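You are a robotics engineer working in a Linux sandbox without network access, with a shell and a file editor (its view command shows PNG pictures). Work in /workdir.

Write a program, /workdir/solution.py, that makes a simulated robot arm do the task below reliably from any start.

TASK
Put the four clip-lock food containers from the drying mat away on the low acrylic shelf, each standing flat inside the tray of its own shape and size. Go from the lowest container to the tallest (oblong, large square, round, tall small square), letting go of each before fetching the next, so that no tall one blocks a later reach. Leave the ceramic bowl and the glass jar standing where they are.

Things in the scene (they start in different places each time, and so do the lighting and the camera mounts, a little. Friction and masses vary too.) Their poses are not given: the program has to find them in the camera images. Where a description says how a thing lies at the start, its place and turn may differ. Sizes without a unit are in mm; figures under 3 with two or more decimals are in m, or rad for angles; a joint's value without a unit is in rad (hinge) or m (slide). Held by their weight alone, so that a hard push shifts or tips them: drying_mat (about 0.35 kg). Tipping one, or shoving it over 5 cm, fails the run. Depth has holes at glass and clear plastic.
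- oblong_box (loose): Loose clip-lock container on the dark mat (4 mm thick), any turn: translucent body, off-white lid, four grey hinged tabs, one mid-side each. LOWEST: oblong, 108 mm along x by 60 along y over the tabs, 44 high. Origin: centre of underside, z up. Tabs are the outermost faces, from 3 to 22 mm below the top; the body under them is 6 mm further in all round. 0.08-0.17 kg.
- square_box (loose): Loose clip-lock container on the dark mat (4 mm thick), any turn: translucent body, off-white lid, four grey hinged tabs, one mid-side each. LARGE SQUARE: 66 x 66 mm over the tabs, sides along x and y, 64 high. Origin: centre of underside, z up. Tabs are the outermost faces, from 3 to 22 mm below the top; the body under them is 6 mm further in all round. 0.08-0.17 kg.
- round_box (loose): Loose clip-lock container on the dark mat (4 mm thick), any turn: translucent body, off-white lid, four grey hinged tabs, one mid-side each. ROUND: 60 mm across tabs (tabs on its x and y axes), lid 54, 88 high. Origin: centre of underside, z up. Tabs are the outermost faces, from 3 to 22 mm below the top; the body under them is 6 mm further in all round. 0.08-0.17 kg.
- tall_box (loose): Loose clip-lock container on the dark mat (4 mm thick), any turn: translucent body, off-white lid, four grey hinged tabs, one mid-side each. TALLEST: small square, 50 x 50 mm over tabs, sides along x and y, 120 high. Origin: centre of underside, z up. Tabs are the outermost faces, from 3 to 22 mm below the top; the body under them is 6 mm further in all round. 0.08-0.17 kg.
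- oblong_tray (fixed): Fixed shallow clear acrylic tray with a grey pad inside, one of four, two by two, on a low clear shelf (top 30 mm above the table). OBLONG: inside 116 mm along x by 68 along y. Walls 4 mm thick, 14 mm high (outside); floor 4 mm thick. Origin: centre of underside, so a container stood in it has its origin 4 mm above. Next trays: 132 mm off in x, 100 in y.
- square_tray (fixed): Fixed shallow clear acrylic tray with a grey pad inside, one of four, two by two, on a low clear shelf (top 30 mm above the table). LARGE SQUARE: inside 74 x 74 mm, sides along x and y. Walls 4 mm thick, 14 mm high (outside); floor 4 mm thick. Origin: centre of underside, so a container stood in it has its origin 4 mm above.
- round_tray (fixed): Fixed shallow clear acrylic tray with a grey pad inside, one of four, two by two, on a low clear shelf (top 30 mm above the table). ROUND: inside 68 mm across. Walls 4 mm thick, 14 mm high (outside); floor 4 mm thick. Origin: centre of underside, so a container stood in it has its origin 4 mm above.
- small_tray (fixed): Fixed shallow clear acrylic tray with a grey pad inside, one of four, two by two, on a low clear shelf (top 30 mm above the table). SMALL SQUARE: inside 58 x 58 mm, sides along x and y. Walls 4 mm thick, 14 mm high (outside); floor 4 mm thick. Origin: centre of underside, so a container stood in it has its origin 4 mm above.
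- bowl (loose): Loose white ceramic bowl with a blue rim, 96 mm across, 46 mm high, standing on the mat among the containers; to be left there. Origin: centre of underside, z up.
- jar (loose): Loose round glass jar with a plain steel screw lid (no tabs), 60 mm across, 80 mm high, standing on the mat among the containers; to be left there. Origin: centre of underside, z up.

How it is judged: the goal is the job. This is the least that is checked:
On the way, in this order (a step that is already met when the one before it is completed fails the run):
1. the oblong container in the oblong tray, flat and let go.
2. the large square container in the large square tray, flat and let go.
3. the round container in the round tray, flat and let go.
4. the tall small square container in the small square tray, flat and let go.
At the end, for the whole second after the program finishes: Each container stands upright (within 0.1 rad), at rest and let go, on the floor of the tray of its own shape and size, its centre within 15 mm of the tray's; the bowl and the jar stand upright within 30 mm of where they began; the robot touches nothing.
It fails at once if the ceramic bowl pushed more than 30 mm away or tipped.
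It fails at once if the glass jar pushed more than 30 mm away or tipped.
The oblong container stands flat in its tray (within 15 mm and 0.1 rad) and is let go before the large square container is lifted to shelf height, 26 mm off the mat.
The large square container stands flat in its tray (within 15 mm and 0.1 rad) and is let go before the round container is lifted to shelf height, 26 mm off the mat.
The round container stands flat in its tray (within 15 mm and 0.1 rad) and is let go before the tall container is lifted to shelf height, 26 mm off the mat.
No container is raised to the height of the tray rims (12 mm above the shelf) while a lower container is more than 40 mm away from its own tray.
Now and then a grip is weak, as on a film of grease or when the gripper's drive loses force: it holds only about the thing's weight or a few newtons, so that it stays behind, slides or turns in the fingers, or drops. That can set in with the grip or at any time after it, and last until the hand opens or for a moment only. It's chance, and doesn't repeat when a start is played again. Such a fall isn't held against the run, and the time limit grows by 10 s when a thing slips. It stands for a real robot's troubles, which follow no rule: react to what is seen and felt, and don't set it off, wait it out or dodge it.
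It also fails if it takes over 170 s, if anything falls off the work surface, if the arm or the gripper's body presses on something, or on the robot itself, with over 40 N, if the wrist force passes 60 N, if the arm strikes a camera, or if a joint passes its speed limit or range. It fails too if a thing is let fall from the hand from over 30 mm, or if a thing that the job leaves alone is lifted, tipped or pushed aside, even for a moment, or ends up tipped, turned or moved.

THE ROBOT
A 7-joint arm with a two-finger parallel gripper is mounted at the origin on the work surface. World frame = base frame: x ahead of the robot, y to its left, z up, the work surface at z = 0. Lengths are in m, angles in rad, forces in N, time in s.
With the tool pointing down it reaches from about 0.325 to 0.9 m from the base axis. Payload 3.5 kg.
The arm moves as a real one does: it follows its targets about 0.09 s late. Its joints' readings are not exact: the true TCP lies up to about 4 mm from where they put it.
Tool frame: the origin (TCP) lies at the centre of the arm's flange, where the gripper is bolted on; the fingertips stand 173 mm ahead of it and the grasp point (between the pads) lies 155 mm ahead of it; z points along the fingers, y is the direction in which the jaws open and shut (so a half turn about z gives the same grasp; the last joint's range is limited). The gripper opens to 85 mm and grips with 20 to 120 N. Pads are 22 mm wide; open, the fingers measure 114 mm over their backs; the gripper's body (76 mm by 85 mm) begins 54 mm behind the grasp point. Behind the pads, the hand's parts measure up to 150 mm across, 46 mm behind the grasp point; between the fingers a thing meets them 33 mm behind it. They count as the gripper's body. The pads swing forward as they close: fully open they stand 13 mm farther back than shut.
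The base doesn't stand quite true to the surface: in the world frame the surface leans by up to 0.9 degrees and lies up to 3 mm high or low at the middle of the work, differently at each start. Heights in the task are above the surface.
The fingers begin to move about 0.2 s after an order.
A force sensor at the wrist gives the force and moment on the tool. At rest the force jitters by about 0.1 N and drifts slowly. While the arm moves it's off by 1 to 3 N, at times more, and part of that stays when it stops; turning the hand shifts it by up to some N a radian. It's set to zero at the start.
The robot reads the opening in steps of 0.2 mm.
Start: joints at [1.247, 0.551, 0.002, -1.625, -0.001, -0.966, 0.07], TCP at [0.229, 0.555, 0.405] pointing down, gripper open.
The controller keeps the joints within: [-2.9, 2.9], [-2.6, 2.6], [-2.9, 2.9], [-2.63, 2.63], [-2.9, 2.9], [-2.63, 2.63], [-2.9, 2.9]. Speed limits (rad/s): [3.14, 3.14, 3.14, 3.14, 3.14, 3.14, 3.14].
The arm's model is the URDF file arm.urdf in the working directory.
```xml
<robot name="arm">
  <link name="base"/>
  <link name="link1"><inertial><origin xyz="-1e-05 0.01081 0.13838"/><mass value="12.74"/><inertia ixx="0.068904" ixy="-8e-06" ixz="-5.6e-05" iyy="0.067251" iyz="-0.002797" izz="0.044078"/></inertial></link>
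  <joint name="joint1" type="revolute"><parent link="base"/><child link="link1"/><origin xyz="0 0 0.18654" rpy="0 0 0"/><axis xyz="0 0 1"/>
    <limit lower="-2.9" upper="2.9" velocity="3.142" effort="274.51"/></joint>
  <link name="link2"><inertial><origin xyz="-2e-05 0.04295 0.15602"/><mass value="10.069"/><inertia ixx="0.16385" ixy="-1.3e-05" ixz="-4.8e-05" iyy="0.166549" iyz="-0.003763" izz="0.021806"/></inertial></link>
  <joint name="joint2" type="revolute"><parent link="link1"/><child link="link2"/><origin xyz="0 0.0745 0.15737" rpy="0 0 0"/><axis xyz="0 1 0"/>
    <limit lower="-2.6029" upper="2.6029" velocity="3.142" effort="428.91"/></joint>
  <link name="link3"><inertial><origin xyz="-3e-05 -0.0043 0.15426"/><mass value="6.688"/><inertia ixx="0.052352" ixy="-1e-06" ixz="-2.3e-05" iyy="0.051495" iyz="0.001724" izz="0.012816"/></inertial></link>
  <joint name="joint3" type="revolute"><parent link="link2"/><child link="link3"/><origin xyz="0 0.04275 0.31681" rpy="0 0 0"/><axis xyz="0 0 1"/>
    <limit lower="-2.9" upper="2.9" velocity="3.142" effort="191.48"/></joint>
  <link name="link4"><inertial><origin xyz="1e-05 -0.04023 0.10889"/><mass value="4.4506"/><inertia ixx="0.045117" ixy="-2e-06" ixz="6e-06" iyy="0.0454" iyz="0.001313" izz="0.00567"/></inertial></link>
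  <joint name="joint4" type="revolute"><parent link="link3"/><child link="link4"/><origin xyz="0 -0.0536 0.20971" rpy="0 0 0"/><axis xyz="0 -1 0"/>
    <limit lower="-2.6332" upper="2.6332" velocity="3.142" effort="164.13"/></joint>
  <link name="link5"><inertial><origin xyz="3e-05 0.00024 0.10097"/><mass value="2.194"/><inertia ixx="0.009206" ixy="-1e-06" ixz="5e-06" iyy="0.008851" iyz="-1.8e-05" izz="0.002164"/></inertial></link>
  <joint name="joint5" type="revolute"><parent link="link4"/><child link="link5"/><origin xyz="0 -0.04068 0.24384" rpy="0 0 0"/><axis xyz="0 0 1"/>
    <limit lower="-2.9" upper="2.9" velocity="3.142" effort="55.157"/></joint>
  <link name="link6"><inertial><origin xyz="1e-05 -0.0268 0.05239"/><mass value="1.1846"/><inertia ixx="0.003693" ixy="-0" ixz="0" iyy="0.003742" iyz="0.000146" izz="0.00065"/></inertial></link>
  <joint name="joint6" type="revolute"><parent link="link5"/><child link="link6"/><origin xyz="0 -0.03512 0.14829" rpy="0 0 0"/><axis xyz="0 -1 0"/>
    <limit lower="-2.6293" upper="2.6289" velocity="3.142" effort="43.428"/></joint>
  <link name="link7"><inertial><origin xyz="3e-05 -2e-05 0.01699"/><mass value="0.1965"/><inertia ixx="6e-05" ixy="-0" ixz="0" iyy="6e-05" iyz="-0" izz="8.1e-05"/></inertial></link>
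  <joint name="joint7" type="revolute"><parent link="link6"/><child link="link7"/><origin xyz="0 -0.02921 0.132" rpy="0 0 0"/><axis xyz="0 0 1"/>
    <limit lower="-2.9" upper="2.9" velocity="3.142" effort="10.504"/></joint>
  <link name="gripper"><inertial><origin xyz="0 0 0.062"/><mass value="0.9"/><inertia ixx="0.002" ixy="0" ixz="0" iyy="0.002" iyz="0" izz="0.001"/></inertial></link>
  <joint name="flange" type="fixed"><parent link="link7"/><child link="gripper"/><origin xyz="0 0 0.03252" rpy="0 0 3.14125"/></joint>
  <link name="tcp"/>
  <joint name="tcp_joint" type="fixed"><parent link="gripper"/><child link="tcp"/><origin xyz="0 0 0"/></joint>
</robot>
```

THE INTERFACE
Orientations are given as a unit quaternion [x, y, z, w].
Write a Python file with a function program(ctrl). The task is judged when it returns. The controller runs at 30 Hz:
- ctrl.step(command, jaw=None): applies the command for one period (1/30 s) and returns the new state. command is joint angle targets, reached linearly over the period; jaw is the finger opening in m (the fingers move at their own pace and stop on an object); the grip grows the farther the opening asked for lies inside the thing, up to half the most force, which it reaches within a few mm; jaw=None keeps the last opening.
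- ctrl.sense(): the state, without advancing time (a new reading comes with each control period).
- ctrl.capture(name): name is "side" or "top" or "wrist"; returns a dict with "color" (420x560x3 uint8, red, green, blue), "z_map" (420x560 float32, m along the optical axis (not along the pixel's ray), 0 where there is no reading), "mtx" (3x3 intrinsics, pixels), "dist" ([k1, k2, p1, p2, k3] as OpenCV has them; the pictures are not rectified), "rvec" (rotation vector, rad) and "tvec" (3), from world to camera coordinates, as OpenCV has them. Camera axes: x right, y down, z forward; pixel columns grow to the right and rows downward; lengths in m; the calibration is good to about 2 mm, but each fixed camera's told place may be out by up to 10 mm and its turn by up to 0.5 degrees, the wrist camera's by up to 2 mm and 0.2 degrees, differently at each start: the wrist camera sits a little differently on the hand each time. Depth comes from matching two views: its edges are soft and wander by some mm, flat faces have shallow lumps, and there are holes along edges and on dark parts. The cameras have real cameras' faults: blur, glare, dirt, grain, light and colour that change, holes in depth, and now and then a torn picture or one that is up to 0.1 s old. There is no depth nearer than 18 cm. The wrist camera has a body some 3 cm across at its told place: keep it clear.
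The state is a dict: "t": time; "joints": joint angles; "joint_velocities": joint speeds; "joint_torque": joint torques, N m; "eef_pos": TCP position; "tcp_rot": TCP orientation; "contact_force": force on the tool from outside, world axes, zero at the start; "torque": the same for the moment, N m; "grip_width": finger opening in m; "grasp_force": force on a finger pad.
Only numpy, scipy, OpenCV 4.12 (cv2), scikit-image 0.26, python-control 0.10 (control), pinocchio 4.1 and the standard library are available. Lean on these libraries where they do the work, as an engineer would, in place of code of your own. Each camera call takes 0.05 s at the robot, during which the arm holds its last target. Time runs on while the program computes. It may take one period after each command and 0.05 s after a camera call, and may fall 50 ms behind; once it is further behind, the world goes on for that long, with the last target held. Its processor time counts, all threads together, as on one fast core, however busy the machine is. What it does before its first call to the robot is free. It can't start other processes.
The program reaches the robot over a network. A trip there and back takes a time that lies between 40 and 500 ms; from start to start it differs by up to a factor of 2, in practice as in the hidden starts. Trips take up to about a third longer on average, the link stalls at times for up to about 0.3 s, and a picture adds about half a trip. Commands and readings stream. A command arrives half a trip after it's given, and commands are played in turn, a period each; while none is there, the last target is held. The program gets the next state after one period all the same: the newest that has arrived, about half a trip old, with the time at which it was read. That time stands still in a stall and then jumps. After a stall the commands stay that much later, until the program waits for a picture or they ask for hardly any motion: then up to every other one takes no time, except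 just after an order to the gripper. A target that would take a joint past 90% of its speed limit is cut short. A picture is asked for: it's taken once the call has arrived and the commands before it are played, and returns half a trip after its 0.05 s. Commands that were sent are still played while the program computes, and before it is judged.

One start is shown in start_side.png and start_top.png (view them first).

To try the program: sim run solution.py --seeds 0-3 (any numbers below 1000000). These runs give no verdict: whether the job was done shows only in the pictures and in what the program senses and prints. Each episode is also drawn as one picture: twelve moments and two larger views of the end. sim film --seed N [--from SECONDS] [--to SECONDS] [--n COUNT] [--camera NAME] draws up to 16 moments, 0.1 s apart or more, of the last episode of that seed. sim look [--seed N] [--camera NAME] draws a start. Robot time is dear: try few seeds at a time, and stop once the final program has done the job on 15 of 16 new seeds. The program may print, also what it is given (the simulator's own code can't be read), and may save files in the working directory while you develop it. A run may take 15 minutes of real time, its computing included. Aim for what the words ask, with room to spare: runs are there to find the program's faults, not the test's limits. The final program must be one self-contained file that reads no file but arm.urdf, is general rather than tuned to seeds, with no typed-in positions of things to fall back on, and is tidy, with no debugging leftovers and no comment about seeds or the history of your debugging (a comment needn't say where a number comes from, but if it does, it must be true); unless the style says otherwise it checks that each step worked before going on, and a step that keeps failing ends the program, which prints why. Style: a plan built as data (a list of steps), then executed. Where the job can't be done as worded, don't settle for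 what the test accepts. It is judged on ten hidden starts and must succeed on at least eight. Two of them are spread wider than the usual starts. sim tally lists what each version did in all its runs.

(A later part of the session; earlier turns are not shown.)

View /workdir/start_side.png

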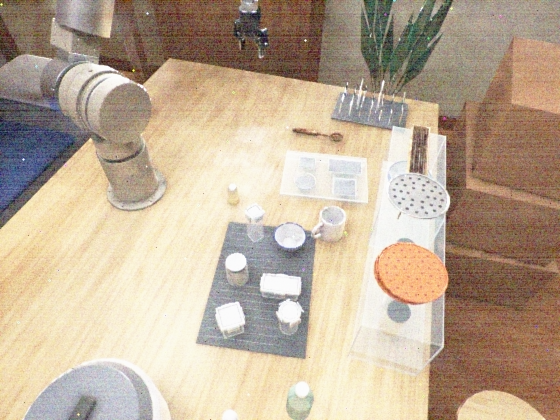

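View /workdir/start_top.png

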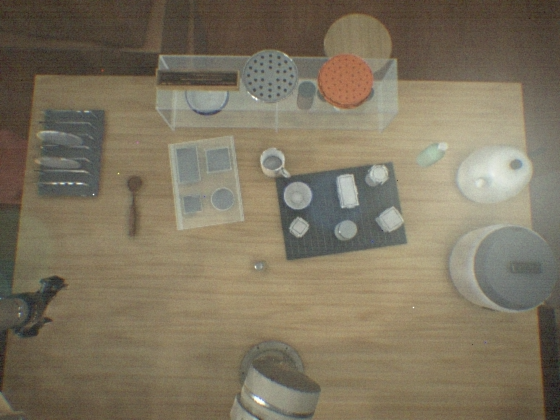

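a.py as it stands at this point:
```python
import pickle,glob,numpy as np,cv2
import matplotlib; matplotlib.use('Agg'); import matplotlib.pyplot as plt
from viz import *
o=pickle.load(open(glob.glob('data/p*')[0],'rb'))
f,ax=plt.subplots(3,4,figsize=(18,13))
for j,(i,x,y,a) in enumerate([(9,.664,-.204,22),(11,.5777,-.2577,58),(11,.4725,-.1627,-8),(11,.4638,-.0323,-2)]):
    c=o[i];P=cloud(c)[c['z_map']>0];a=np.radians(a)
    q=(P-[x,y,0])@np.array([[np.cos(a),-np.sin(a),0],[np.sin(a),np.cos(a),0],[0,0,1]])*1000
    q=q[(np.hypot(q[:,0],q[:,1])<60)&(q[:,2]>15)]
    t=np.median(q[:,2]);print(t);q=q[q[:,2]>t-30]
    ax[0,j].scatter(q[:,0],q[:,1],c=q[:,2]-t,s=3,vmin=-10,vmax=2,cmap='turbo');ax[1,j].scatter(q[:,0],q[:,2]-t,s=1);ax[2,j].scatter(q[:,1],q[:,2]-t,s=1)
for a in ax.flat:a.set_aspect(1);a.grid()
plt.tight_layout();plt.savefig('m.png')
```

```bash
cd /workdir; cat > solution.py <<'E'
"""Put four clip-lock containers away in their trays, from the lowest to the tallest.

The job is the list PLAN at the end of the file. Every step checks its own result and raises
StepFailed if it is not right; the executor then goes back to the step named in the plan.
Poses of things are 4x4 matrices in the base frame. Lengths are in m, angles in rad.
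"""
from collections import Counter, namedtuple
from dataclasses import dataclass
from functools import cached_property, lru_cache
from itertools import product

import cv2
import numpy as np
import pinocchio as pin
from scipy import ndimage
from scipy.optimize import least_squares, linear_sum_assignment, minimize
from scipy.spatial.transform import Rotation

cv2.setNumThreads(1)

DT = 1 / 30
TIME_LIMIT = 170.0
REACH = (0.33, 0.85)
MAT, SHELF, TRAY_FLOOR, TRAY_RIM = 0.004, 0.030, 0.034, 0.044    # heights above the table
JAR_RADIUS, JAR_HEIGHT = 0.030, 0.080
GRASP_POINT = 0.155
MAX_OPENING = 0.085


class StepFailed(Exception):
    """A step did not have the result it should have."""


# ------------------------------------------------------------------------------------ geometry

def frame(xyz=(0, 0, 0), rotvec=(0, 0, 0)):
    T = np.eye(4)
    T[:3, :3], T[:3, 3] = pin.exp3(np.asarray(rotvec, float)), xyz
    return T


def turn(angle):
    return frame(rotvec=(0, 0, angle))


def apply(T, points):
    return points @ T[:3, :3].T + T[:3, 3]


def inv(T):
    return np.linalg.inv(T)


def wrap(angle):
    return (angle + np.pi) % (2 * np.pi) - np.pi


def lean(T):
    """Angle between a frame's z axis and the vertical."""
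    return np.arccos(np.clip(T[2, 2], -1, 1))


def span(low, high, step):
    return np.linspace(low, high, int(np.ceil((high - low) / step)) + 1)


def box_skin(low, high, step):
    """Points on the faces of a box."""
    grid = np.stack(np.meshgrid(*[span(a, b, step) for a, b in zip(low, high)]), -1).reshape(-1, 3)
    return grid[((grid == low) | (grid == high)).any(1)]


def prism_distance(points, half, z_low, z_high, circular=False):
    """Signed distance to an upright box or cylinder centred on the z axis."""
    dz = np.abs(points[:, 2] - (z_low + z_high) / 2) - (z_high - z_low) / 2
    if circular:
        d = np.stack([np.hypot(points[:, 0], points[:, 1]) - half[0], dz])
    else:
        d = np.stack([np.abs(points[:, 0]) - half[0], np.abs(points[:, 1]) - half[1], dz])
    return np.linalg.norm(np.maximum(d, 0), axis=0) + np.minimum(d.max(0), 0)


def thinned(points, count):
    return points[np.random.default_rng(0).permutation(len(points))[:count]]


@dataclass(frozen=True)
class Box:
    """A container's shape: size over the tabs, origin at the centre of its underside."""
    name: str
    length: float
    width: float
    height: float
    circular: bool = False

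    TAB_HALF_WIDTH = 0.014
    LID_RECESS = 0.0015

    def half(self, inset=0.0):
        return np.array([self.length, self.width]) / 2 - inset

    @property
    def turns(self):
        """The turns about z that leave the shape as it is."""
        return np.arange(0, 2 * np.pi, np.pi / 2 if self.length == self.width else np.pi)

    @property
    def tray_half(self):
        return self.half(-0.004)

    def cap_distance(self, points):
        """Signed distance to the lid and tabs, the parts that show in depth."""
        top, (hx, hy) = self.height - self.LID_RECESS, self.half()
        tabs = (self.height - 0.022, self.height - 0.003)
        return np.minimum.reduce([
            prism_distance(points, self.half(0.004), top - 0.008, top, self.circular),
            prism_distance(points, (hx, self.TAB_HALF_WIDTH), *tabs),
            prism_distance(points, (self.TAB_HALF_WIDTH, hy), *tabs)])

    def body_distance(self, points):
        return prism_distance(points, self.half(0.006), 0, self.height - 0.004, self.circular)

    def distance(self, points):
        return np.minimum(self.cap_distance(points), self.body_distance(points))

    @cached_property
    def skin(self):
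        """Points on the outside, about 2 mm apart."""
        axes = [span(-h, h, 0.002) for h in self.half()] + [span(0, self.height - self.LID_RECESS, 0.002)]
        grid = np.stack(np.meshgrid(*axes), -1).reshape(-1, 3)
        d = self.distance(grid)
        return grid[(d < 0.0003) & (d > -0.0018)]


BOXES = (Box("oblong", 0.108, 0.060, 0.044), Box("large square", 0.066, 0.066, 0.064),
         Box("round", 0.060, 0.060, 0.088, circular=True), Box("tall", 0.050, 0.050, 0.120))


# ------------------------------------------------------------------------------------ the hand

def pad_advance(opening):
    """How far the pads have swung forward from fully open."""
    return np.sqrt(0.0575 ** 2 - (opening / 2 - 0.0057) ** 2) - 0.044


@lru_cache
def hand_points(opening):
    """Points on the fingers and on the rest of the hand, camera and wrist, in the tool frame."""
    h, dz = opening / 2, pad_advance(opening)
    finger = box_skin((-0.012, h, 0.122 + dz), (0.012, h + 0.0145, 0.160 + dz), 0.005)
    side = [box_skin((-0.016, h + 0.010, 0.110 + dz), (0.016, h + 0.023, 0.122 + dz), 0.007),
            box_skin((-0.016, h + 0.020, 0.060), (0.016, h + 0.0325, 0.116 + dz), 0.008),
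            box_skin((-0.020, h, 0.090), (0.020, h + 0.014, 0.122 + dz), 0.008)]
    middle = [box_skin((-0.020, -h, 0.100), (0.020, h, 0.122), 0.012),
              box_skin((-0.038, -0.0425, 0.0), (0.038, 0.0425, 0.101), 0.012),
              box_skin((0.055, -0.025, 0.0), (0.100, 0.025, 0.053), 0.012),
              box_skin((-0.050, -0.050, -0.150), (0.050, 0.050, 0.0), 0.025)]
    mirror = np.array([1, -1, 1])
    return np.vstack([finger, finger * mirror]), np.vstack(side + [s * mirror for s in side] + middle)


POINT_DOWN = frame(rotvec=(np.pi, 0, 0)) @ frame((0, 0, -GRASP_POINT))


def tool_frame(pose):
    """The tool frame for a hand pose [x, y, z of the grasp point, lean about x, about y, yaw]."""
    return frame(pose[:3], (pose[3], pose[4], 0)) @ turn(pose[5]) @ POINT_DOWN


def hand_pose(tool):
    """The inverse of tool_frame, with the yaw within half a turn of the arm's own direction."""
    T = tool @ inv(POINT_DOWN)
    axis = np.cross([0, 0, 1], T[:3, 2])
    swing = axis / max(np.linalg.norm(axis), 1e-9) * lean(T)
    twist = pin.exp3(swing).T @ T[:3, :3]
    bearing = np.arctan2(T[1, 3], T[0, 3])
    return np.r_[T[:3, 3], swing[:2], bearing + wrap(np.arctan2(twist[1, 0], twist[0, 0]) - bearing)]


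def raised(pose, dz):
    return pose + np.array([0, 0, dz, 0, 0, 0])


def at_height(pose, z):
    return raised(pose, z - pose[2])


class Arm:
    """Kinematics and smooth motion. Joint 3 stays where it is at the start."""
    MOVING = [0, 1, 3, 4, 5, 6]
    JOINT_SPEED = 1.9

    def __init__(self, ctrl):
        self.model = pin.buildModelFromUrdf("arm.urdf")
        self.data, self.tcp = self.model.createData(), self.model.getFrameId("tcp")
        self.ctrl, self.state = ctrl, ctrl.sense()
        self.q = np.array(self.state["joints"])
        self.pose = hand_pose(self.forward(self.q))
        self.jaw = MAX_OPENING
        self.delay = 0.4

    def forward(self, q):
        pin.framesForwardKinematics(self.model, self.data, q)
        return self.data.oMf[self.tcp].homogeneous.copy()

    def solve(self, pose, q):
        """Joint angles near q for a hand pose, or None if there are none within the limits."""
        goal, q = tool_frame(pose), q.copy()
        for _ in range(30):
            T = self.forward(q)
            error = np.r_[goal[:3, 3] - T[:3, 3], pin.log3(goal[:3, :3] @ T[:3, :3].T)]
            if np.abs(error).max() < 2e-5:
                return q if np.all(np.abs(q) < self.model.upperPositionLimit - 0.04) else None
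            J = pin.computeFrameJacobian(self.model, self.data, q, self.tcp, pin.LOCAL_WORLD_ALIGNED)
            dq = np.linalg.lstsq(J[:, self.MOVING], error, rcond=1e-4)[0]
            q[self.MOVING] += dq / max(1, np.abs(dq).max() / 0.3)
        return None

    def joint_path(self, poses):
        """Joint angles along a row of hand poses that begins near the present one, or None."""
        path = [self.q]
        for pose in poses:
            q = self.solve(pose, path[-1])
            if q is None or np.abs(q - path[-1]).max() > 0.6:
                return None
            path.append(q)
        return np.array(path[1:])

    def can_visit(self, *poses):
        corners = (self.pose,) + poses
        return self.joint_path(np.vstack([np.linspace(a, b, 16) for a, b in zip(corners, poses)])) is not None

    def send(self, q, watch=None):
        self.q, self.state = q, self.ctrl.step(q, jaw=self.jaw)
        return watch() if watch else None

    def follow(self, poses, speed, watch=None, accel=1.2):
        """Pass through evenly spaced hand poses. If watch() names a fault, brake and raise it."""
        poses = np.asarray(poses)
        joints = self.joint_path(poses)
        if joints is None:
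            raise StepFailed("the way is out of the arm's reach")
        legs = np.maximum(np.linalg.norm(np.diff(poses[:, :3], axis=0), axis=1) / speed,
                          np.abs(np.diff(joints, axis=0)).max(1) / self.JOINT_SPEED)
        marks = np.r_[0, np.cumsum(legs + 1e-9)]
        duration = max(1.875 * marks[-1], np.sqrt(5.8 * marks[-1] * speed / accel), 0.2)
        u, rate, fault = 0.0, 1.0, None
        while u < 1 and rate > 0:
            u = min(1.0, u + rate * DT / duration)
            s = marks[-1] * u ** 3 * (10 - 15 * u + 6 * u * u)
            self.pose = np.array([np.interp(s, marks, column) for column in poses.T])
            seen = self.send(np.array([np.interp(s, marks, column) for column in joints.T]), watch)
            fault = fault or seen
            rate -= 0.125 if fault else 0
        if fault:
            raise StepFailed(fault)

    def move(self, pose, speed=0.5, watch=None):
        self.follow(np.linspace(self.pose, pose, 40), speed, watch)

    def settle(self):
        """Hold until the readings show the arm at rest on its target."""
        for _ in range(60):
            self.send(self.q)
            if (np.abs(self.state["joints"] - self.q).max() < 0.0015
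                    and np.abs(self.state["joint_velocities"]).max() < 0.012):
                return

    def hold(self, seconds):
        for _ in range(round(seconds / DT)):
            self.send(self.q)

    def set_jaw(self, opening, done):
        """Order an opening and wait until done(state) holds; tell whether it came to hold."""
        self.jaw = opening
        for _ in range(75):
            self.send(self.q)
            if done(self.state):
                return True
        return False

    def look(self, camera):
        before = self.ctrl.sense()["t"]
        shot = self.ctrl.capture(camera)
        self.state = self.ctrl.sense()
        self.delay += 0.4 * (self.state["t"] - before - self.delay)
        return View(shot)

    def bump_guard(self, limit=22.0):
        """A watch that trips when the wrist force departs from what it is now."""
        zero = np.array(self.state["contact_force"])
        return lambda: ("the hand met something"
                        if np.linalg.norm(self.state["contact_force"] - zero) > limit else None)


# ---------------------------------------------------------------------------------- perception

@lru_cache
def pixel_rays(mtx, dist, rows, columns):
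    pixels = np.stack(np.meshgrid(np.arange(columns), np.arange(rows)), -1).astype(np.float32)
    rays = cv2.undistortPoints(pixels.reshape(-1, 1, 2), np.reshape(mtx, (3, 3)), np.array(dist))
    return np.dstack([rays.reshape(rows, columns, 2), np.ones((rows, columns))])


class View:
    """One picture, with its depth as points in the base frame."""

    def __init__(self, shot):
        self.gray = cv2.cvtColor(shot["color"], cv2.COLOR_RGB2GRAY).astype(np.float32)
        self.depth = shot["z_map"]
        self.mtx, self.dist = np.array(shot["mtx"], float), np.ravel(shot["dist"]).astype(float)
        self.to_camera = frame(np.ravel(shot["tvec"]), np.ravel(shot["rvec"]))
        self.eye = inv(self.to_camera)[:3, 3]

    @cached_property
    def rays(self):
        return pixel_rays(tuple(self.mtx.ravel()), tuple(self.dist), *self.depth.shape) @ self.to_camera[:3, :3]

    @cached_property
    def points(self):
        return self.eye + self.rays * self.depth[..., None]

    @cached_property
    def solid(self):
        """Pixels with depth, less those smeared across an edge."""
        valid, kernel = self.depth > 0, np.ones((3, 3), np.uint8)
        jump = cv2.dilate(self.depth, kernel) - cv2.erode(np.where(valid, self.depth, 9).astype(np.float32), kernel)
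        keep = valid & (jump < 0.003 + 0.014 * self.depth)
        return keep & (cv2.blur(keep.astype(np.float32), (5, 5)) > 0.42)

    @cached_property
    def table(self):
        """(a, b, c) of the table plane z = a x + b y + c. The mat may cover much of the picture."""
        p = self.points[::2, ::2][self.solid[::2, ::2]]
        p = thinned(p[(np.abs(p[:, 2]) < 0.03) & in_reach(p)], 3000)
        if len(p) < 300:
            raise StepFailed("the table is not to be seen")
        A, z = np.c_[p[:, :2], np.ones(len(p))], p[:, 2]
        rough = least_squares(lambda k: A @ k - z, [0, 0, np.median(z)], loss="cauchy", f_scale=0.002).x
        fits = []
        for drop in (0, MAT / 2, MAT):
            k = rough - [0, 0, drop]
            for _ in range(10):
                level = MAT * (z - A @ k > MAT / 2)
                weight = np.exp(-((z - level - A @ k) / 0.003) ** 2)
                k = np.linalg.lstsq(A * weight[:, None], (z - level) * weight, rcond=None)[0]
            fits.append((np.mean(weight * np.where(level > 0, 0.97, 1)), k))
        return max(fits, key=lambda fit: fit[0])[1]

    def ground(self, points):
        return points[..., :2] @ self.table[:2] + self.table[2]

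    @cached_property
    def heights(self):
        return self.points[..., 2] - self.ground(self.points)

    def pixels(self, in_camera):
        xy = in_camera[..., :2] / np.maximum(in_camera[..., 2:], 0.01)
        r2 = np.sum(xy * xy, -1, keepdims=True)
        k1, k2, _, _, k3 = self.dist
        return xy * (1 + r2 * (k1 + r2 * (k2 + r2 * k3))) * self.mtx[[0, 1], [0, 1]] + self.mtx[:2, 2]

    def flat_patches(self, height, tolerance):
        """The connected patches of depth that lie at a height above the table."""
        band = self.solid & (np.abs(self.heights - height) < tolerance) & in_reach(self.points, 0.08)
        labels, count = ndimage.label(band)
        for label in np.flatnonzero(np.bincount(labels.ravel(), minlength=count + 1)[1:] > 40) + 1:
            yield Patch(self, labels == label)


def in_reach(points, margin=0.0):
    radius = np.hypot(points[..., 0], points[..., 1])
    return (radius > REACH[0] - margin) & (radius < REACH[1] + margin) & (points[..., 0] > 0.2)


class Patch:
    """A level patch of depth and the smallest rectangle round it."""

    def __init__(self, view, mask):
        points = view.points[mask]
        xy = points[:, :2].astype(np.float32)
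        centre, size, degrees = cv2.minAreaRect(xy)
        pixel = np.median(view.depth[mask]) / view.mtx[0, 0]
        hull = cv2.contourArea(cv2.convexHull(xy))
        self.mask = mask
        self.size = np.array(sorted(size, reverse=True)) + pixel
        self.height = np.percentile(view.heights[mask], 60)
        self.squareness = hull / max(size[0] * size[1], 1e-9)
        self.filled = len(xy) * pixel ** 2 / max(hull, 1e-9)
        yaw = np.radians(degrees + (90 if size[1] > size[0] else 0))
        self.pose = frame((*centre, np.median(points[:, 2])), (0, 0, yaw))


def assign(costs, worst, what):
    """One column for each row at the least total cost, each at a cost under worst."""
    costs = np.minimum(costs, 10 * worst)
    rows, columns = linear_sum_assignment(costs)
    if len(rows) < len(costs) or costs[rows, columns].max() > worst:
        raise StepFailed(f"could not make out {what}")
    return columns


def find_trays(view, tolerance):
    """The pose of each tray's floor. The grey pads show in depth as islands in the clear shelf."""
    pads = [pad for pad in view.flat_patches(TRAY_FLOOR, 0.007)
            if np.mean(view.depth[ndimage.binary_dilation(pad.mask, iterations=4) & ~pad.mask] == 0) > 0.5]
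    costs = [[np.abs(pad.size - 2 * box.half(-0.002)).max()
              + 0.03 * abs(pad.squareness - (np.pi / 4 if box.circular else 1)) for pad in pads] for box in BOXES]
    pads = [pads[i] for i in assign(costs, tolerance, "the four trays")]
    trays = {box: pad.pose.copy() for box, pad in zip(BOXES, pads)}
    for tray in trays.values():
        tray[:3, :3] = pads[0].pose[:3, :3]
    return trays


def find_lids(view):
    """Rough poses of the containers on the mat, and of the jar, by the height and size of the lids."""
    wanted = [(box.height, 2 * box.half(0.005)) for box in BOXES] + [(JAR_HEIGHT, np.full(2, 0.050))]
    lids = []
    for height, _ in wanted:
        for patch in view.flat_patches(MAT + height - 0.002, 0.007):
            twins = [i for i, lid in enumerate(lids) if (lid.mask & patch.mask).any()]
            if not twins:
                lids.append(patch)
            elif patch.mask.sum() > lids[twins[0]].mask.sum():
                lids[twins[0]] = patch
    costs = [[2 * abs(lid.height - (MAT + height - 0.002)) + np.abs(lid.size - size).mean()
              + 0.1 * max(0, 0.8 - lid.filled) for lid in lids] for height, size in wanted]
    poses = [lids[i].pose @ frame((0, 0, 0.002 - height))
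             for i, (height, _) in zip(assign(costs, 0.030, "the containers and the jar"), wanted)]
    return dict(zip(BOXES, poses)), poses[-1]


def fit_cap(box, points, start, upright=False):
    """Move a container from a starting pose so that its lid and tabs fit the points."""
    pivot = frame((0, 0, box.height - 0.008))
    local = apply(inv(start @ pivot), points)
    free = [0, 1, 2, 5] if upright else list(range(6))

    def motion(values):
        x = np.zeros(6)
        x[free] = values
        return frame(x[:3], x[3:] * 30)

    def misfit(values):
        return box.cap_distance(apply(pivot @ inv(motion(values)), local))

    fit = least_squares(misfit, np.zeros(len(free)), loss="soft_l1", f_scale=0.0015, x_scale=0.005,
                        max_nfev=25, ftol=1e-4, gtol=None)
    return start @ pivot @ motion(fit.x) @ inv(pivot), np.mean(np.minimum(np.abs(fit.fun), 0.004))


def agreement(view, box, pose):
    """The share of a container's opaque outline, were it at this pose, that the depth bears out."""
    in_camera = apply(view.to_camera @ pose, box.skin)
    column, row = np.rint(view.pixels(in_camera)).astype(int).T
    inside = (row >= 0) & (row < view.depth.shape[0]) & (column >= 0) & (column < view.depth.shape[1])
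    if inside.mean() < 0.7:
        return 0.0
    cell = (row // 4 * 1000 + column // 4)
    order = np.flatnonzero(inside)[np.argsort(in_camera[inside, 2])]
    front = order[np.unique(cell[order], return_index=True)[1]]
    depth = view.depth[row[front], column[front]]
    gap = depth - in_camera[front, 2]
    opaque = box.cap_distance(box.skin[front]) < 0.0005
    hidden = (depth > 0) & (gap < -0.008)
    good = np.where(opaque, np.abs(gap) < 0.005, depth == 0)
    return min(good[part & ~hidden].mean() if (part & ~hidden).sum() > least else default
               for part, least, default in ((opaque, 15, 0.0), (~opaque, 150, 1.0)))


def refine_upright(view, box, guess):
    """The pose of a container that stands near the guess, or None."""
    points = view.points[view.solid]
    local = apply(inv(guess), points)
    near = prism_distance(local, box.half(-0.016), box.height - 0.012, box.height + 0.010) < 0
    mask = np.zeros_like(view.solid)
    mask[view.solid] = near
    labels, count = ndimage.label(mask)
    if count == 0:
        return None
    lid = view.points[labels == 1 + np.argmax(np.bincount(labels.ravel())[1:])]
    if len(lid) < 300:
        return None
    start = guess.copy()
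    start[:3, 3] += np.median(lid, 0) - apply(guess, np.array([0, 0, box.height - box.LID_RECESS]))
    rim = lid[np.argsort(-prism_distance(apply(inv(start), lid), box.half(), -1, 1, box.circular))]
    sample = np.vstack([thinned(rim[:len(rim) // 3], 700), thinned(lid, 150)])
    yaws = np.radians([-34, -11, 11, 34] if box.length == box.width else [0])
    pose = min((fit_cap(box, sample, start @ turn(yaw), upright=True) for yaw in yaws), key=lambda f: f[1])[0]
    return pose if agreement(view, box, pose) > 0.7 else None


def lid_slope(view, box, pose):
    """The angle between a standing container's lid and the table."""
    points = view.points[view.solid]
    lid = points[prism_distance(apply(inv(pose), points), box.half(0.008), box.height - 0.012,
                                box.height + 0.012, box.circular) < 0]
    plane = np.linalg.lstsq(np.c_[lid[:, :2], np.ones(len(lid))], lid[:, 2], rcond=None)[0]
    return np.linalg.norm(plane[:2] - view.table[:2])


def fit_any_way_up(view, box, points):
    """The pose, standing, leaning or lying, that best explains a cluster, with its agreement."""
    sample = thinned(points, 300)
    centre = np.median(points, 0)
    top = np.r_[centre[:2], np.percentile(points[:, 2], 70)]
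    starts = [frame(top) @ turn(yaw) @ frame((0, 0, -box.height)) for yaw in np.arange(0, box.turns[1], 0.4)]
    for yaw, roll in product(np.arange(0, 2 * np.pi, np.pi / 4), (0, np.pi / 4) if box.circular else (0,)):
        starts.append(frame(top - [0, 0, box.width / 2 - 0.003]) @ turn(yaw) @ frame(rotvec=(np.pi / 2, 0, 0))
                      @ turn(roll) @ frame((0, 0, 0.010 - box.height)))
    fits = [fit_cap(box, sample, start) for start in starts]
    return max(((agreement(view, box, pose) - 150 * misfit, pose) for pose, misfit in fits), key=lambda f: f[0])


class LidTracker:
    """Tells how a held container has moved between the pads, from the look of its lid.

    The lid is too near the wrist camera for depth. Between flat pads the container can only
    slide along tool x and z and turn about tool y.
    """

    def __init__(self, view, box, held, tool):
        grid = np.stack(np.meshgrid(*[span(-h, h, 0.0012) for h in box.half(0.005)],
                                    [box.height - box.LID_RECESS]), -1).reshape(-1, 3)
        grid = grid[prism_distance(grid, box.half(0.0049), 0, 1, box.circular) < 0]
        self.held, self.to_camera = held, view.to_camera @ tool
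        self.pivot = frame(apply(held, np.array([0, 0, box.height - 0.012])))
        lid = apply(held, grid)
        pixels = view.pixels(apply(self.to_camera, lid))
        visible = np.all((pixels > 8) & (pixels < np.array(view.gray.shape[::-1]) - (8, 30)), axis=1)
        self.lid = thinned(lid[visible], 900)
        self.view = view

    def motion(self, x):
        return self.pivot @ frame((x[0], 0, x[1]), (0, x[2] * 30, 0)) @ inv(self.pivot)

    def sample(self, image, motions):
        in_camera = np.array([apply(self.to_camera @ self.motion(x), self.lid) for x in motions])
        values = cv2.remap(image, self.view.pixels(in_camera).astype(np.float32), None, cv2.INTER_LINEAR)
        values -= values.mean(1, keepdims=True)
        return values / (np.linalg.norm(values, axis=1, keepdims=True) + 1e-6)

    def matcher(self, view, blur):
        def lines(gray):
            return cv2.GaussianBlur(gray, (0, 0), blur) / (cv2.GaussianBlur(gray, (0, 0), 2.5 * blur) + 5)
        reference, image = self.sample(lines(self.view.gray), [np.zeros(3)])[0], lines(view.gray)
        return lambda motions: self.sample(image, motions) @ reference

    def measure(self, view):
        """The container's pose in the tool frame now, or None if the lid is not recognised."""
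        if len(self.lid) < 100:
            return None
        match = self.matcher(view, 1.5)
        if match([np.zeros(3)])[0] > 0.85:
            return self.held
        grid = np.array(list(product(span(-0.008, 0.008, 0.002), span(-0.002, 0.028, 0.002),
                                     span(-0.012, 0.012, 0.004))))
        starts = grid[np.argsort(-self.matcher(view, 3.0)(grid))[:4]]
        best = min((minimize(lambda x: -match([x])[0], x, method="Nelder-Mead", options=dict(
            initial_simplex=np.vstack([x, x + 0.001 * np.eye(3)]), xatol=1e-4, fatol=1e-3, maxfev=120))
            for x in [np.zeros(3), *starts]), key=lambda result: result.fun)
        return self.motion(best.x) @ self.held if -best.fun > 0.6 else None


# ------------------------------------------------------------------------ obstacles and planning

class HeightMap:
    """The top of whatever stands on the table, as z on a 2 mm grid."""
    CELL, CORNER, SHAPE, EMPTY = 0.002, np.array([0.15, -0.75]), (450, 750), -1.0

    def __init__(self, z=None):
        self.z = np.full(self.SHAPE, self.EMPTY, np.float32) if z is None else z

    def copy(self):
        return HeightMap(self.z.copy())

    def cells(self, points):
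        index = np.rint((points[..., :2] - self.CORNER) / self.CELL).astype(int)
        return np.clip(index[..., 0], 0, self.SHAPE[0] - 1), np.clip(index[..., 1], 0, self.SHAPE[1] - 1)

    def add(self, points):
        np.maximum.at(self.z, self.cells(points), points[:, 2].astype(np.float32))

    def below(self, points):
        return self.z[self.cells(points)]

    def widened(self, radius):
        size = 2 * round(radius / self.CELL) + 1
        return HeightMap(cv2.dilate(self.z, cv2.getStructuringElement(cv2.MORPH_ELLIPSE, (size, size))))


def plate(half, z, circular=False, hole=0.0):
    """Points that fill a level rectangle or disc, or only a rim of it that is `hole` wide."""
    grid = np.stack(np.meshgrid(*[span(-h, h, 0.0014) for h in half], [z]), -1).reshape(-1, 3)
    d = prism_distance(grid, half, -1, 1, circular)
    return grid[(d <= 1e-6) & ((d > -hole) | (hole == 0))]


class Scene:
    """What is known of the table: where the containers and trays are, and what else is in the way."""

    def __init__(self, top_view):
        self.top_view = top_view
        self.trays = find_trays(top_view, 0.016)
        self.poses, self.jar = find_lids(top_view)
        self.table = top_view.table
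        self.fixed = HeightMap()

    def shelf_centre(self):
        return np.mean([tray[:3, 3] for tray in self.trays.values()], 0)

    def ground(self, points):
        return points[..., :2] @ self.table[:2] + self.table[2]

    def clear_of(self, points, boxes, margin):
        keep = np.ones(len(points), bool)
        for box in boxes:
            keep &= box.distance(apply(inv(self.poses[box]), points)) > margin
        return keep

    def standing_points(self, view):
        return view.points[view.solid & (view.heights > 0.012) & (view.heights < 0.32)]

    def align(self, view):
        """Take the trays from the wrist camera, and shift what the top camera saw to agree."""
        trays = find_trays(view, 0.008)
        old, new = (np.array([t[box][:3, 3] for box in BOXES]) for t in (self.trays, trays))
        if np.abs(new - old).max() > 0.04:
            raise StepFailed("the cameras disagree about the trays")
        shift = (new - old).mean(0)
        seen = self.standing_points(self.top_view)
        self.fixed.add(seen[self.clear_of(seen, BOXES, 0.014)] + shift)
        self.fixed.add(self.clear_things() + shift)
        self.fixed = self.fixed.widened(0.002)
        self.poses = {box: frame(shift) @ pose for box, pose in self.poses.items()}
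        self.jar = frame(shift) @ self.jar
        self.trays = trays
        self.table = self.table + [0, 0, shift[2] - self.table[:2] @ shift[:2]]

    def clear_things(self):
        """Large, light holes in the top camera's depth, other than the shelf, count as tall things."""
        view = self.top_view
        holes = (view.depth == 0) & (view.gray > 0.55 * np.median(view.gray[np.abs(view.heights) < 0.003]))
        labels, _ = ndimage.label(ndimage.binary_opening(holes, iterations=3))
        feet = view.eye + view.rays * ((view.ground(view.eye) - view.eye[2]) / view.rays[..., 2:])
        known = np.array([pose[:2, 3] for pose in [*self.poses.values(), self.jar, *self.trays.values()]])
        things = [np.empty((0, 3))]
        for label in range(1, labels.max() + 1):
            outline = feet[labels == label]
            if np.linalg.norm(known - outline[:, :2].mean(0), axis=1).min() > 0.12:
                things.append(outline + [0, 0, 0.23])
        return np.vstack(things)

    def remap(self, view):
        """Replace the map with what the wrist camera sees, where it has a clear sight."""
        sight = HeightMap()
        sight.add(view.points[view.solid])
        self.fixed.z[(sight.widened(0.002).z > HeightMap.EMPTY) & (self.fixed.z < 0.14)] = HeightMap.EMPTY
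        seen = self.standing_points(view)
        self.fixed.add(seen[self.clear_of(seen, BOXES, 0.012)])

    def furniture(self):
        """Everything but the containers."""
        heights = self.fixed.copy()
        heights.add(apply(self.jar, plate((JAR_RADIUS, JAR_RADIUS), JAR_HEIGHT, circular=True)))
        shelf = self.trays[BOXES[0]].copy()
        shelf[:3, 3] = self.shelf_centre()
        heights.add(apply(shelf, plate((0.145, 0.108), SHELF - TRAY_FLOOR)))
        for box, tray in self.trays.items():
            heights.add(apply(tray, plate(box.tray_half + 0.004, TRAY_RIM - TRAY_FLOOR, box.circular, 0.004)))
        return heights

    def obstacles(self, box, view):
        """Everything but one container, with whatever else shows in the view."""
        heights = self.furniture()
        for other, pose in self.poses.items():
            if other != box:
                heights.add(apply(pose, other.skin))
        seen = self.standing_points(view)
        heights.add(seen[self.clear_of(seen, [box], 0.012)])
        return heights

    def strays(self, view, box):
        """Clusters of points that stand above the furniture and are not another container."""
        mask = view.solid & (view.heights > 0.016) & (view.heights < 0.20) & in_reach(view.points, 0.08)
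        points = view.points[mask]
        mask[mask] = ((points[:, 2] > self.furniture().widened(0.004).below(points) + 0.008)
                      & self.clear_of(points, [other for other in BOXES if other != box], 0.006))
        labels, _ = ndimage.label(ndimage.binary_dilation(mask, iterations=4))
        sizes = np.bincount(labels[mask], minlength=1)
        return [view.points[mask & (labels == label)] for label in np.argsort(-sizes)[:3] if sizes[label] > 120]


Grasp = namedtuple("Grasp", "held opening pick place seat clearance")
CLEARANCES = (0.002, 0.004, 0.006, 0.008, 0.010, 0.014)


def grips(box):
    """Ways to hold a container by two opposite tabs: its pose in the tool frame, and a cost."""
    pad_centre = 0.1415 + pad_advance(box.width)
    shifts = (0, -0.008, 0.008) if box.length > box.width else (0,)
    for yaw, tilt, depth, shift in product(box.turns, np.radians([0, -12, 12, -25, 25, -38, 38, -50, 50]),
                                           (0.014, 0.008, 0.003), shifts):
        tool = (turn(yaw) @ frame((shift, 0, box.height - depth), (0, tilt, 0))
                @ frame(rotvec=(np.pi, 0, 0)) @ frame((0, 0, -pad_centre)))
        if box.distance(apply(tool, hand_points(box.width + 0.010)[1])).min() > 0.004:
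            yield inv(tool), 3 * abs(tilt) + 150 * (0.014 - depth) + 300 * abs(shift)


GRIPS = {box: list(grips(box)) for box in BOXES}


def plan_grasp(arm, scene, box, obstacles):
    """The grip and the way round in the tray that leave the hand the most room at both ends."""
    layers = [obstacles.widened(radius) for radius in CLEARANCES]

    def room(tool, opening):
        points = apply(tool, np.vstack(hand_points(opening)))
        if np.min(points[:, 2] - scene.ground(points)) < MAT + 0.005:
            return 0.0
        cells = obstacles.cells(points)
        return max([r for r, layer in zip(CLEARANCES, layers) if np.all(points[:, 2] > layer.z[cells] + 0.4 * r)],
                   default=0.0)

    def twist(pose):
        return pose[5] - np.arctan2(pose[1], pose[0])

    options = []
    pose = scene.poses[box]
    for held, cost in GRIPS[box]:
        tool = pose @ inv(held)
        pick = hand_pose(tool)
        if np.hypot(*pick[3:5]) > 0.95 or abs(twist(pick)) > 2.7:
            continue
        rooms = [(room(tool, box.width + gap), box.width + gap, gap_cost) for gap, gap_cost in ((0.018, 0), (0.011, 2.5))]
        pick_room, opening, gap_cost = max(rooms, key=lambda r: 1000 * r[0] - r[2])
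        if pick_room == 0:
            continue
        for yaw in box.turns:
            seat = scene.trays[box] @ turn(yaw)
            place = hand_pose(seat @ inv(held))
            clearance = min(pick_room, room(seat @ inv(held), box.width + 0.012))
            if clearance > 0 and abs(twist(place)) < 2.7:
                total = (cost + gap_cost + 3 * np.hypot(*pick[3:5]) - 700 * clearance - 300 * pick_room
                         + 0.3 * (abs(twist(pick)) + abs(twist(place) - twist(pick))))
                options.append((total, Grasp(held, opening, pick, place, seat, clearance)))
    for _, grasp in sorted(options, key=lambda option: option[0])[:40]:
        over_pick, over_place = at_height(grasp.pick, 0.22), at_height(grasp.place, 0.22)
        if arm.can_visit(over_pick, grasp.pick, over_pick, over_place, grasp.place):
            return grasp
    raise StepFailed("there is no room for the hand to grip it")


def plan_route(start, end, load, obstacles):
    """A level curve between two hand poses that goes round things where it can and over the rest.

    `load` are the points of the hand and of what it holds, in the tool frame.
    """
    u = np.linspace(0, 1, 48)[:, None]
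    straight = start + u * (end - start)
    shapes = np.array([apply(tool_frame(pose), load) - pose[:3] for pose in straight])
    along = (end - start)[:2]
    sideways = np.r_[np.array([-along[1], along[0]]) / max(np.linalg.norm(along), 0.1), 0, 0, 0, 0]
    wide, wider = obstacles.widened(0.014), obstacles.widened(0.050)
    routes = []
    for a, b in product(np.linspace(-0.3, 0.3, 7), repeat=2):
        route = straight + 3 * u * (1 - u) * ((1 - u) * a + u * b) * sideways
        radius = np.hypot(route[:, 0], route[:, 1])
        if radius.min() < min(REACH[0] + 0.02, radius[0], radius[-1]):
            continue
        z = np.max(wide.below(shapes + route[:, None, :3]) - shapes[..., 2]) + 0.025
        z = max(z, start[2], end[2])
        legs = np.linalg.norm(np.diff(route[:, :2], axis=0), axis=1)
        over_things = wider.below(route[1:]) > HeightMap.EMPTY
        route[:, 2] = z
        routes.append((np.sum(legs * (1 + 3 * over_things)) + 3 * z, route))
    return [route for _, route in sorted(routes, key=lambda r: r[0])]


# --------------------------------------------------------------------------------------- steps

class Job:
    """The steps of the plan and what they hand on to each other."""
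    TRAVEL_Z = 0.22

    def __init__(self, ctrl):
        self.arm = Arm(ctrl)
        self.scene = self.view = self.obstacles = self.grasp = self.held = self.tracker = None
        self.doubt = 0.0
        self.let_go_at = {}

    def travel(self, pose):
        """Take the empty hand up, then across to a pose that is above everything."""
        arm = self.arm
        if arm.pose[2] < self.TRAVEL_Z - 0.001:
            arm.move(at_height(arm.pose, self.TRAVEL_Z))
        arm.move(pose, speed=0.7)

    def look_at(self, point, z, yaw=None):
        """A wrist picture, the grasp point at height z, with the point clear of the fingers."""
        bearing = np.arctan2(point[1], point[0])
        yaw = bearing if yaw is None else bearing + np.clip(wrap(yaw - bearing), -2.6, 2.6)
        ahead = 0.078 - 0.14 * (z + 0.125 - point[2])
        xy = point[:2] - ahead * np.array([np.cos(yaw), np.sin(yaw)])
        xy *= np.clip(np.linalg.norm(xy), REACH[0] + 0.01, REACH[1] - 0.05) / np.linalg.norm(xy)
        self.travel(np.r_[xy, z, 0, 0, yaw])
        self.arm.jaw = MAX_OPENING
        self.arm.settle()
        self.view = self.arm.look("wrist")
        return self.view

    def grip_watch(self, box):
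        def watch():
            lost = self.arm.state["grip_width"] < box.width - 0.008
            return "it slipped out of the hand" if lost else None
        return watch

    def check_grip(self, box):
        if fault := self.grip_watch(box)():
            raise StepFailed(fault)

    def survey(self, _):
        self.scene = Scene(self.arm.look("top"))

    def map_shelf(self, _):
        self.scene.align(self.look_at(self.scene.shelf_centre(), 0.34))

    def map_mat(self, _):
        scene = self.scene
        centres = np.array([pose[:3, 3] for pose in [*scene.poses.values(), scene.jar]])
        view = self.look_at((centres.min(0) + centres.max(0)) / 2 + [0, 0, 0.06], 0.42, yaw=0.0)
        found = {box: pose for box in BOXES if (pose := refine_upright(view, box, scene.poses[box])) is not None}
        if not found:
            raise StepFailed("the containers are not where the top camera showed them")
        scene.poses.update(found)
        for lid in view.flat_patches(MAT + JAR_HEIGHT, 0.005):
            if np.linalg.norm(lid.pose[:2, 3] - scene.jar[:2, 3]) < 0.015 and lid.size.min() > 0.046:
                scene.jar[:2, 3] = lid.pose[:2, 3]
        scene.remap(view)

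    def locate(self, box):
        scene = self.scene
        lid = apply(scene.poses[box], np.array([0, 0, box.height]))
        view = self.look_at(lid, self.TRAVEL_Z + box.height / 4)
        pose = refine_upright(view, box, scene.poses[box]) if lean(scene.poses[box]) < 0.1 else None
        if pose is None or lid_slope(view, box, pose) > 0.06:
            pose = self.search(box, lid)
        scene.poses[box] = pose

    def search(self, box, last_seen):
        """Look round the place where a container was last seen, then closely at the likeliest find."""
        def best_in(view):
            return max((fit_any_way_up(view, box, points) for points in self.scene.strays(view, box)),
                       key=lambda fit: fit[0], default=(-1, None))

        score, pose = best_in(self.view)
        if score > 0.6:
            return pose
        for dx, dy in ((0, 0), (-0.15, 0), (0.15, 0), (0, 0.3), (0, -0.3)):
            score, pose = best_in(self.look_at(np.r_[last_seen[:2] + (dx, dy), 0.05], 0.42))
            if score > 0.1:
                score, pose = best_in(self.look_at(apply(pose, np.array([0, 0, 0.7 * box.height])), 0.25))
                if score > 0.4:
                    return pose
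        raise StepFailed("it is not to be found")

    def reach(self, box):
        arm = self.arm
        self.obstacles = self.scene.obstacles(box, self.view)
        self.grasp = grasp = plan_grasp(arm, self.scene, box, self.obstacles)
        arm.jaw = grasp.opening
        self.travel(at_height(grasp.pick, max(self.TRAVEL_Z - 0.03, grasp.pick[2] + 0.05)))
        arm.move(raised(grasp.pick, 0.035), speed=0.4)
        arm.move(grasp.pick, speed=0.08, watch=arm.bump_guard())
        arm.settle()

    def grip(self, box):
        arm = self.arm
        firm = arm.set_jaw(box.width - 0.014, lambda state: state["grasp_force"] > 25)
        arm.hold(0.2)
        if not firm or abs(arm.state["grip_width"] - box.width) > 0.004:
            raise StepFailed(f"the grip is not sound ({arm.state['grip_width'] * 1000:.0f} mm, "
                             f"{arm.state['grasp_force']:.0f} N)")
        self.held = self.grasp.held
        self.tracker = LidTracker(arm.look("wrist"), box, self.held, tool_frame(arm.pose))

    def lift(self, box):
        """Lift a little and see that the container came along; if not, put it back."""
        arm = self.arm
        arm.move(raised(arm.pose, 0.010), speed=0.1)
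        arm.hold(0.2)
        held = self.tracker.measure(arm.look("wrist"))
        self.check_grip(box)
        if held is not None and np.linalg.norm(held[:3, 3] - self.held[:3, 3]) > 0.004:
            self.lower_until_touch(box, self.grasp.pick)
            raise StepFailed("it slides between the fingers")

    def carry(self, box):
        arm, watch = self.arm, self.grip_watch(box)
        load = np.vstack([thinned(np.vstack(hand_points(box.width)), 700), apply(self.held, thinned(box.skin, 700))])
        over_tray = raised(self.grasp.place, 0.035)
        for route in plan_route(arm.pose, over_tray, load, self.obstacles):
            if arm.can_visit(*route[::12], route[-1]):
                break
        else:
            raise StepFailed("there is no way to the tray")
        arm.move(route[0], speed=0.35, watch=watch)
        arm.follow(route, speed=0.4, watch=watch)
        arm.move(over_tray, speed=0.35, watch=watch)

    def set_down(self, box):
        """See how the container hangs now, line it up with the tray and lower it to the floor."""
        arm = self.arm
        arm.hold(0.2)
        held = self.tracker.measure(arm.look("wrist"))
        self.check_grip(box)
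        margin = 0.030 if held is None else 0.005 if held is self.held else 0.010
        self.held = self.held if held is None else held
        seated = hand_pose(self.grasp.seat @ inv(self.held))
        seated[5] = arm.pose[5] + wrap(seated[5] - arm.pose[5])
        if margin == 0.010:
            arm.move(raised(seated, 0.020), speed=0.1, watch=self.grip_watch(box))
        arm.move(raised(seated, margin), speed=0.1, watch=self.grip_watch(box))
        self.lower_until_touch(box, raised(seated, -0.004))

    def lower_until_touch(self, box, lowest):
        """Creep down until the wrist feels the floor, slowly enough for the link's delay."""
        arm = self.arm
        arm.settle()
        zero, clock = arm.state["contact_force"][2], arm.state["t"]
        step = DT * np.clip(0.002 / (arm.delay + 0.1), 0.002, 0.008)
        while arm.pose[2] > lowest[2]:
            self.check_grip(box)
            if arm.state["contact_force"][2] - zero > 4.0:
                touch = hand_pose(arm.forward(np.array(arm.state["joints"])))
                arm.move(at_height(arm.pose, touch[2]), speed=0.02)
                return
            if arm.state["t"] > clock:
                arm.pose = raised(arm.pose, -step)
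            clock = arm.state["t"]
            q = arm.solve(arm.pose, arm.q)
            if q is None:
                raise StepFailed("the floor is out of the arm's reach")
            arm.send(q)

    def release(self, box):
        arm = self.arm
        self.scene.poses[box] = tool_frame(arm.pose) @ self.held
        self.held = None
        if not arm.set_jaw(box.width + 0.014, lambda state: state["grip_width"] > box.width + 0.011):
            raise StepFailed("the hand does not open")
        arm.move(raised(arm.pose, 0.04), speed=0.2)

    def verify(self, box):
        tray = self.scene.trays[box]
        view = self.look_at(apply(tray, np.array([0, 0, box.height])), self.TRAVEL_Z + box.height / 2, self.arm.pose[5])
        pose = refine_upright(view, box, tray)
        if pose is None:
            raise StepFailed("it is not standing in its tray")
        self.scene.poses[box] = pose
        offset, slope = pose[:3, 3] - tray[:3, 3], lid_slope(view, box, pose)
        report = (f"{np.hypot(*offset[:2]) * 1000:.1f} mm off centre, {offset[2] * 1000:+.1f} mm high, "
                  f"leaning {slope:.3f} rad")
        if np.hypot(*offset[:2]) > 0.011 or abs(offset[2]) > 0.005 or slope > 0.06:
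            raise StepFailed("it is " + report)
        print(f"{box.name} container in its tray: {report}")

    def park(self, _):
        self.travel(at_height(self.arm.pose, 0.30))
        self.arm.settle()

    def back_off(self, box):
        """After a failed step: open the hand where it is and draw it straight up."""
        arm = self.arm
        if box is None or arm.pose[2] > self.TRAVEL_Z + 0.03 and arm.jaw > box.width:
            return
        if self.held is not None:
            last = arm.forward(np.array(arm.state["joints"])) @ self.held
            self.scene.poses[box] = last
            self.held = None
        opening = max(arm.jaw, box.width + 0.014)
        arm.set_jaw(opening, lambda state: state["grip_width"] > opening - 0.003)


Step = namedtuple("Step", "action box resume")


def stow(box):
    """The steps that put one container away. A failure sends the job back to locating it."""
    actions = (Job.locate, Job.reach, Job.grip, Job.lift, Job.carry, Job.set_down, Job.release, Job.verify)
    return [Step(action, box, resume=Job.locate) for action in actions]


PLAN = [Step(Job.survey, None, resume=Job.survey),
        Step(Job.map_shelf, None, resume=Job.map_shelf),
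        Step(Job.map_mat, None, resume=Job.map_mat),
        *[step for box in BOXES for step in stow(box)],
        Step(Job.park, None, resume=Job.park)]
MAX_FAILURES = 4


def program(ctrl):
    job, failures, index = Job(ctrl), Counter(), 0
    while index < len(PLAN):
        step = PLAN[index]
        label = step.action.__name__ + (f" {step.box.name}" if step.box else "")
        try:
            step.action(job, step.box)
            index += 1
        except StepFailed as failure:
            print(f"{job.arm.state['t']:.1f} s, {label}: {failure}")
            job.back_off(step.box)
            failures[step] += 1
            if failures[step] >= MAX_FAILURES:
                print(f"Giving up: '{label}' failed {MAX_FAILURES} times, last because {failure}.")
                return
            index = [(s.action, s.box) for s in PLAN].index((step.resume, step.box))
    print("All four containers are in their trays.")
E
cat > mkdev.py <<'E'
import sys
src=open('solution.py').read()
extra=open(sys.argv[1]).read() if len(sys.argv)>1 else ''
open('dev.py','w').write(src+'''

import pickle, time, traceback
_program=program
class _Log:
    def __init__(s,c): s.c=c; s.shots=[]; s.rows=[]; s.tag=''; s.ev=[]
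    def sense(s): return s.c.sense()
    def step(s,q,jaw=None):
        st=s.c.step(q,jaw=jaw); s.rows.append((s.tag,np.array(q),jaw,st)); return st
    def capture(s,n):
        c=s.c.capture(n); d=dict(c); d['name']=n; d['tag']=s.tag; d['s']=s.c.sense(); s.shots.append(d); return c
def program(ctrl):
    L=_Log(ctrl); w={}
    def wrapf(f):
        def g(job,box):
            L.tag=f.__name__+' '+(box.name if box else ''); t=job.arm.state['t']
            try: f(job,box)
            finally: L.ev.append((L.tag,t,job.arm.state['t'],{b.name:p.copy() for b,p in job.scene.poses.items()} if job.scene else None,tuple(job.grasp) if job.grasp else None))
            if f.__name__=='reach':
                G=job.grasp; print('  t %.1f'%t,box.name,'room',G.clearance,'open %.3f'%G.opening,np.round(G.pick,3),'delay %.2f'%job.arm.delay)
        g.__name__=f.__name__; return g
    for s in PLAN:
        for f in (s.action,s.resume): w.setdefault(f,wrapf(f))
    PLAN[:]=[s._replace(action=w[s.action],resume=w[s.resume]) for s in PLAN]
    m=LidTracker.measure
    def measure(s,v):
        r=m(s,v); z=s.matcher(v,1.5)([np.zeros(3)])[0] if len(s.lid)>=100 else 0
        if r is not s.held: print('   lid',L.tag,'ncc0 %.2f'%z, None if r is None else (np.round((r-s.held)[:3,3]*1000,1), np.round(pin.log3(r[:3,:3]@s.held[:3,:3].T)[1],2)))
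        return r
    LidTracker.measure=measure
    try: _program(L)
    except Exception: print(traceback.format_exc())
    n='data/r%d.pkl'%(time.time()*10%1e7); pickle.dump((L.shots,L.rows,L.ev),open(n,'wb')); print(n)
'''+extra)
E
cat > a.py <<'E'
import pickle,glob,time,numpy as np,cv2
from solution import *
np.set_printoptions(precision=4,suppress=True,linewidth=150)
o=pickle.load(open(glob.glob('data/p*')[0],'rb'))
t=time.time();S=Scene(View(o[0]));print(time.time()-t,S.table)
for b in BOXES: print(b.name,S.poses[b][:3,3],S.trays[b][:3,3],len(GRIPS[b]),len(b.skin))
print(S.jar[:3,3])
import solution
ft=solution.find_trays; solution.find_trays=lambda v,t:ft(v,.03)
S.align(View(o[5]))
for i in (9,11):
  v=View(o[i]);print(v.table)
  for b in BOXES:
    t=time.time();p=refine_upright(v,b,S.poses[b]);print(b.name,time.time()-t,None if p is None else (p[:3,3],np.degrees(np.arctan2(p[1,0],p[0,0]))%90,agreement(v,b,p),lid_slope(v,b,p)))
    if p is not None:S.poses[b]=p
for b in BOXES[1:]:
    t=time.time();r=[fit_any_way_up(v,b,p) for p in S.strays(v,b)];print(time.time()-t,[(a,p[:3,3],lean(p)) for a,p in r])
class C:
    def sense(s):return o[11]['s']
arm=Arm(C())
for b in BOXES:
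    t=time.time();ob=S.obstacles(b,v);g=plan_grasp(arm,S,b,ob);print(time.time()-t,g.pick,g.place,g.clearance,g.opening)
cv2.imwrite('m.png',cv2.applyColorMap(np.uint8(np.clip(ob.z[::-1,::-1]/.25,0,1)*255),cv2.COLORMAP_TURBO))
E
python a.py
```

View /workdir/m.png

```text
0.23647475242614746 [-0.0137  0.0067  0.002 ]
oblong [ 0.6656 -0.1941 -0.0022] [0.3868 0.2148 0.0345] 102 6218
large square [ 0.5652 -0.2462 -0.0021] [0.5169 0.2383 0.0334] 60 5572
round [ 0.4621 -0.1493 -0.0004] [0.3691 0.3138 0.0355] 84 5202
tall [ 0.453  -0.0171  0.0014] [0.4987 0.3374 0.0335] 108 5876
[0.5238 0.034  0.001 ]
[-0.0116  0.0056  0.0062]
oblong 0.09139609336853027 (array([ 0.6738, -0.2023,  0.0014]), np.float64(20.58367944709623), np.float64(0.8602739726027397), np.float64(0.017699526622905633))
large square 0.09388923645019531 (array([ 0.5783, -0.2566,  0.0026]), np.float64(57.33570770383511), np.float64(0.8484848484848485), np.float64(0.0072463445252933705))
round 0.09873819351196289 (array([ 0.4722, -0.1629,  0.0041]), np.float64(82.58082261165899), np.float64(0.7748917748917749), np.float64(0.004682627376799911))
tall 0.09133768081665039 (array([ 0.4631, -0.0313,  0.0051]), np.float64(2.308431739629981), np.float64(0.8361344537815126), np.float64(0.0026382974546589684))
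[-0.0116  0.0056  0.0061]
oblong 0.028998613357543945 None
large square 0.056166887283325195 (array([ 0.5775, -0.2573,  0.0027]), np.float64(57.411853903968506), np.float64(0.888663967611336), np.float64(0.0055875905522353815))
round 0.05824923515319824 (array([ 0.4719, -0.163 ,  0.0041]), np.float64(80.87872367848576), np.float64(0.8372781065088757), np.float64(0.0016714743672956883))
tall 0.10146594047546387 (array([ 0.4629, -0.0315,  0.0051]), np.float64(88.25591266691876), np.float64(0.8208955223880597), np.float64(0.009533815586808029))
0.42855167388916016 [(np.float64(0.7458232101485924), array([ 0.5779, -0.2558,  0.0017]), np.float64(0.019062456138682824)), (np.float64(-0.35848209526175645), array([ 0.6089, -0.0903, -0.0061]), np.float64(0.17926379808395387))]
0.717087984085083 [(np.float64(0.7442814781382474), array([ 0.472 , -0.1622,  0.0035]), np.float64(0.011140075529215615)), (np.float64(-0.4252553244150316), array([ 0.6008, -0.1133, -0.0227]), np.float64(0.35459029619655347))]
0.3772456645965576 [(np.float64(0.7106398432710976), array([ 0.4631, -0.0317,  0.0044]), np.float64(0.0019179986972717913)), (np.float64(-0.4246213447229386), array([ 0.6353, -0.0932, -0.0511]), np.float64(0.4153516581916934))]
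0.10259199142456055 [ 0.6746 -0.2044  0.0375 -0.4085 -0.1534  1.93  ] [ 0.3897  0.2035  0.0714 -0.0813  0.4287  0.1874] 0.014 0.078
0.08412599563598633 [ 0.5775 -0.2573  0.0458  0.      0.     -0.5688] [ 0.5215  0.2285  0.0765 -0.      0.      0.1874] 0.014 0.084
0.11114907264709473 [ 0.4719 -0.163   0.0727  0.      0.     -0.1592] [ 0.3724  0.2882  0.1046 -0.      0.      0.1874] 0.014 0.078
0.145371675491333 [ 0.4629 -0.0315  0.1077  0.      0.     -0.0304] [ 0.5029  0.3266  0.1369 -0.      0.      0.1874] 0.014 0.068
```

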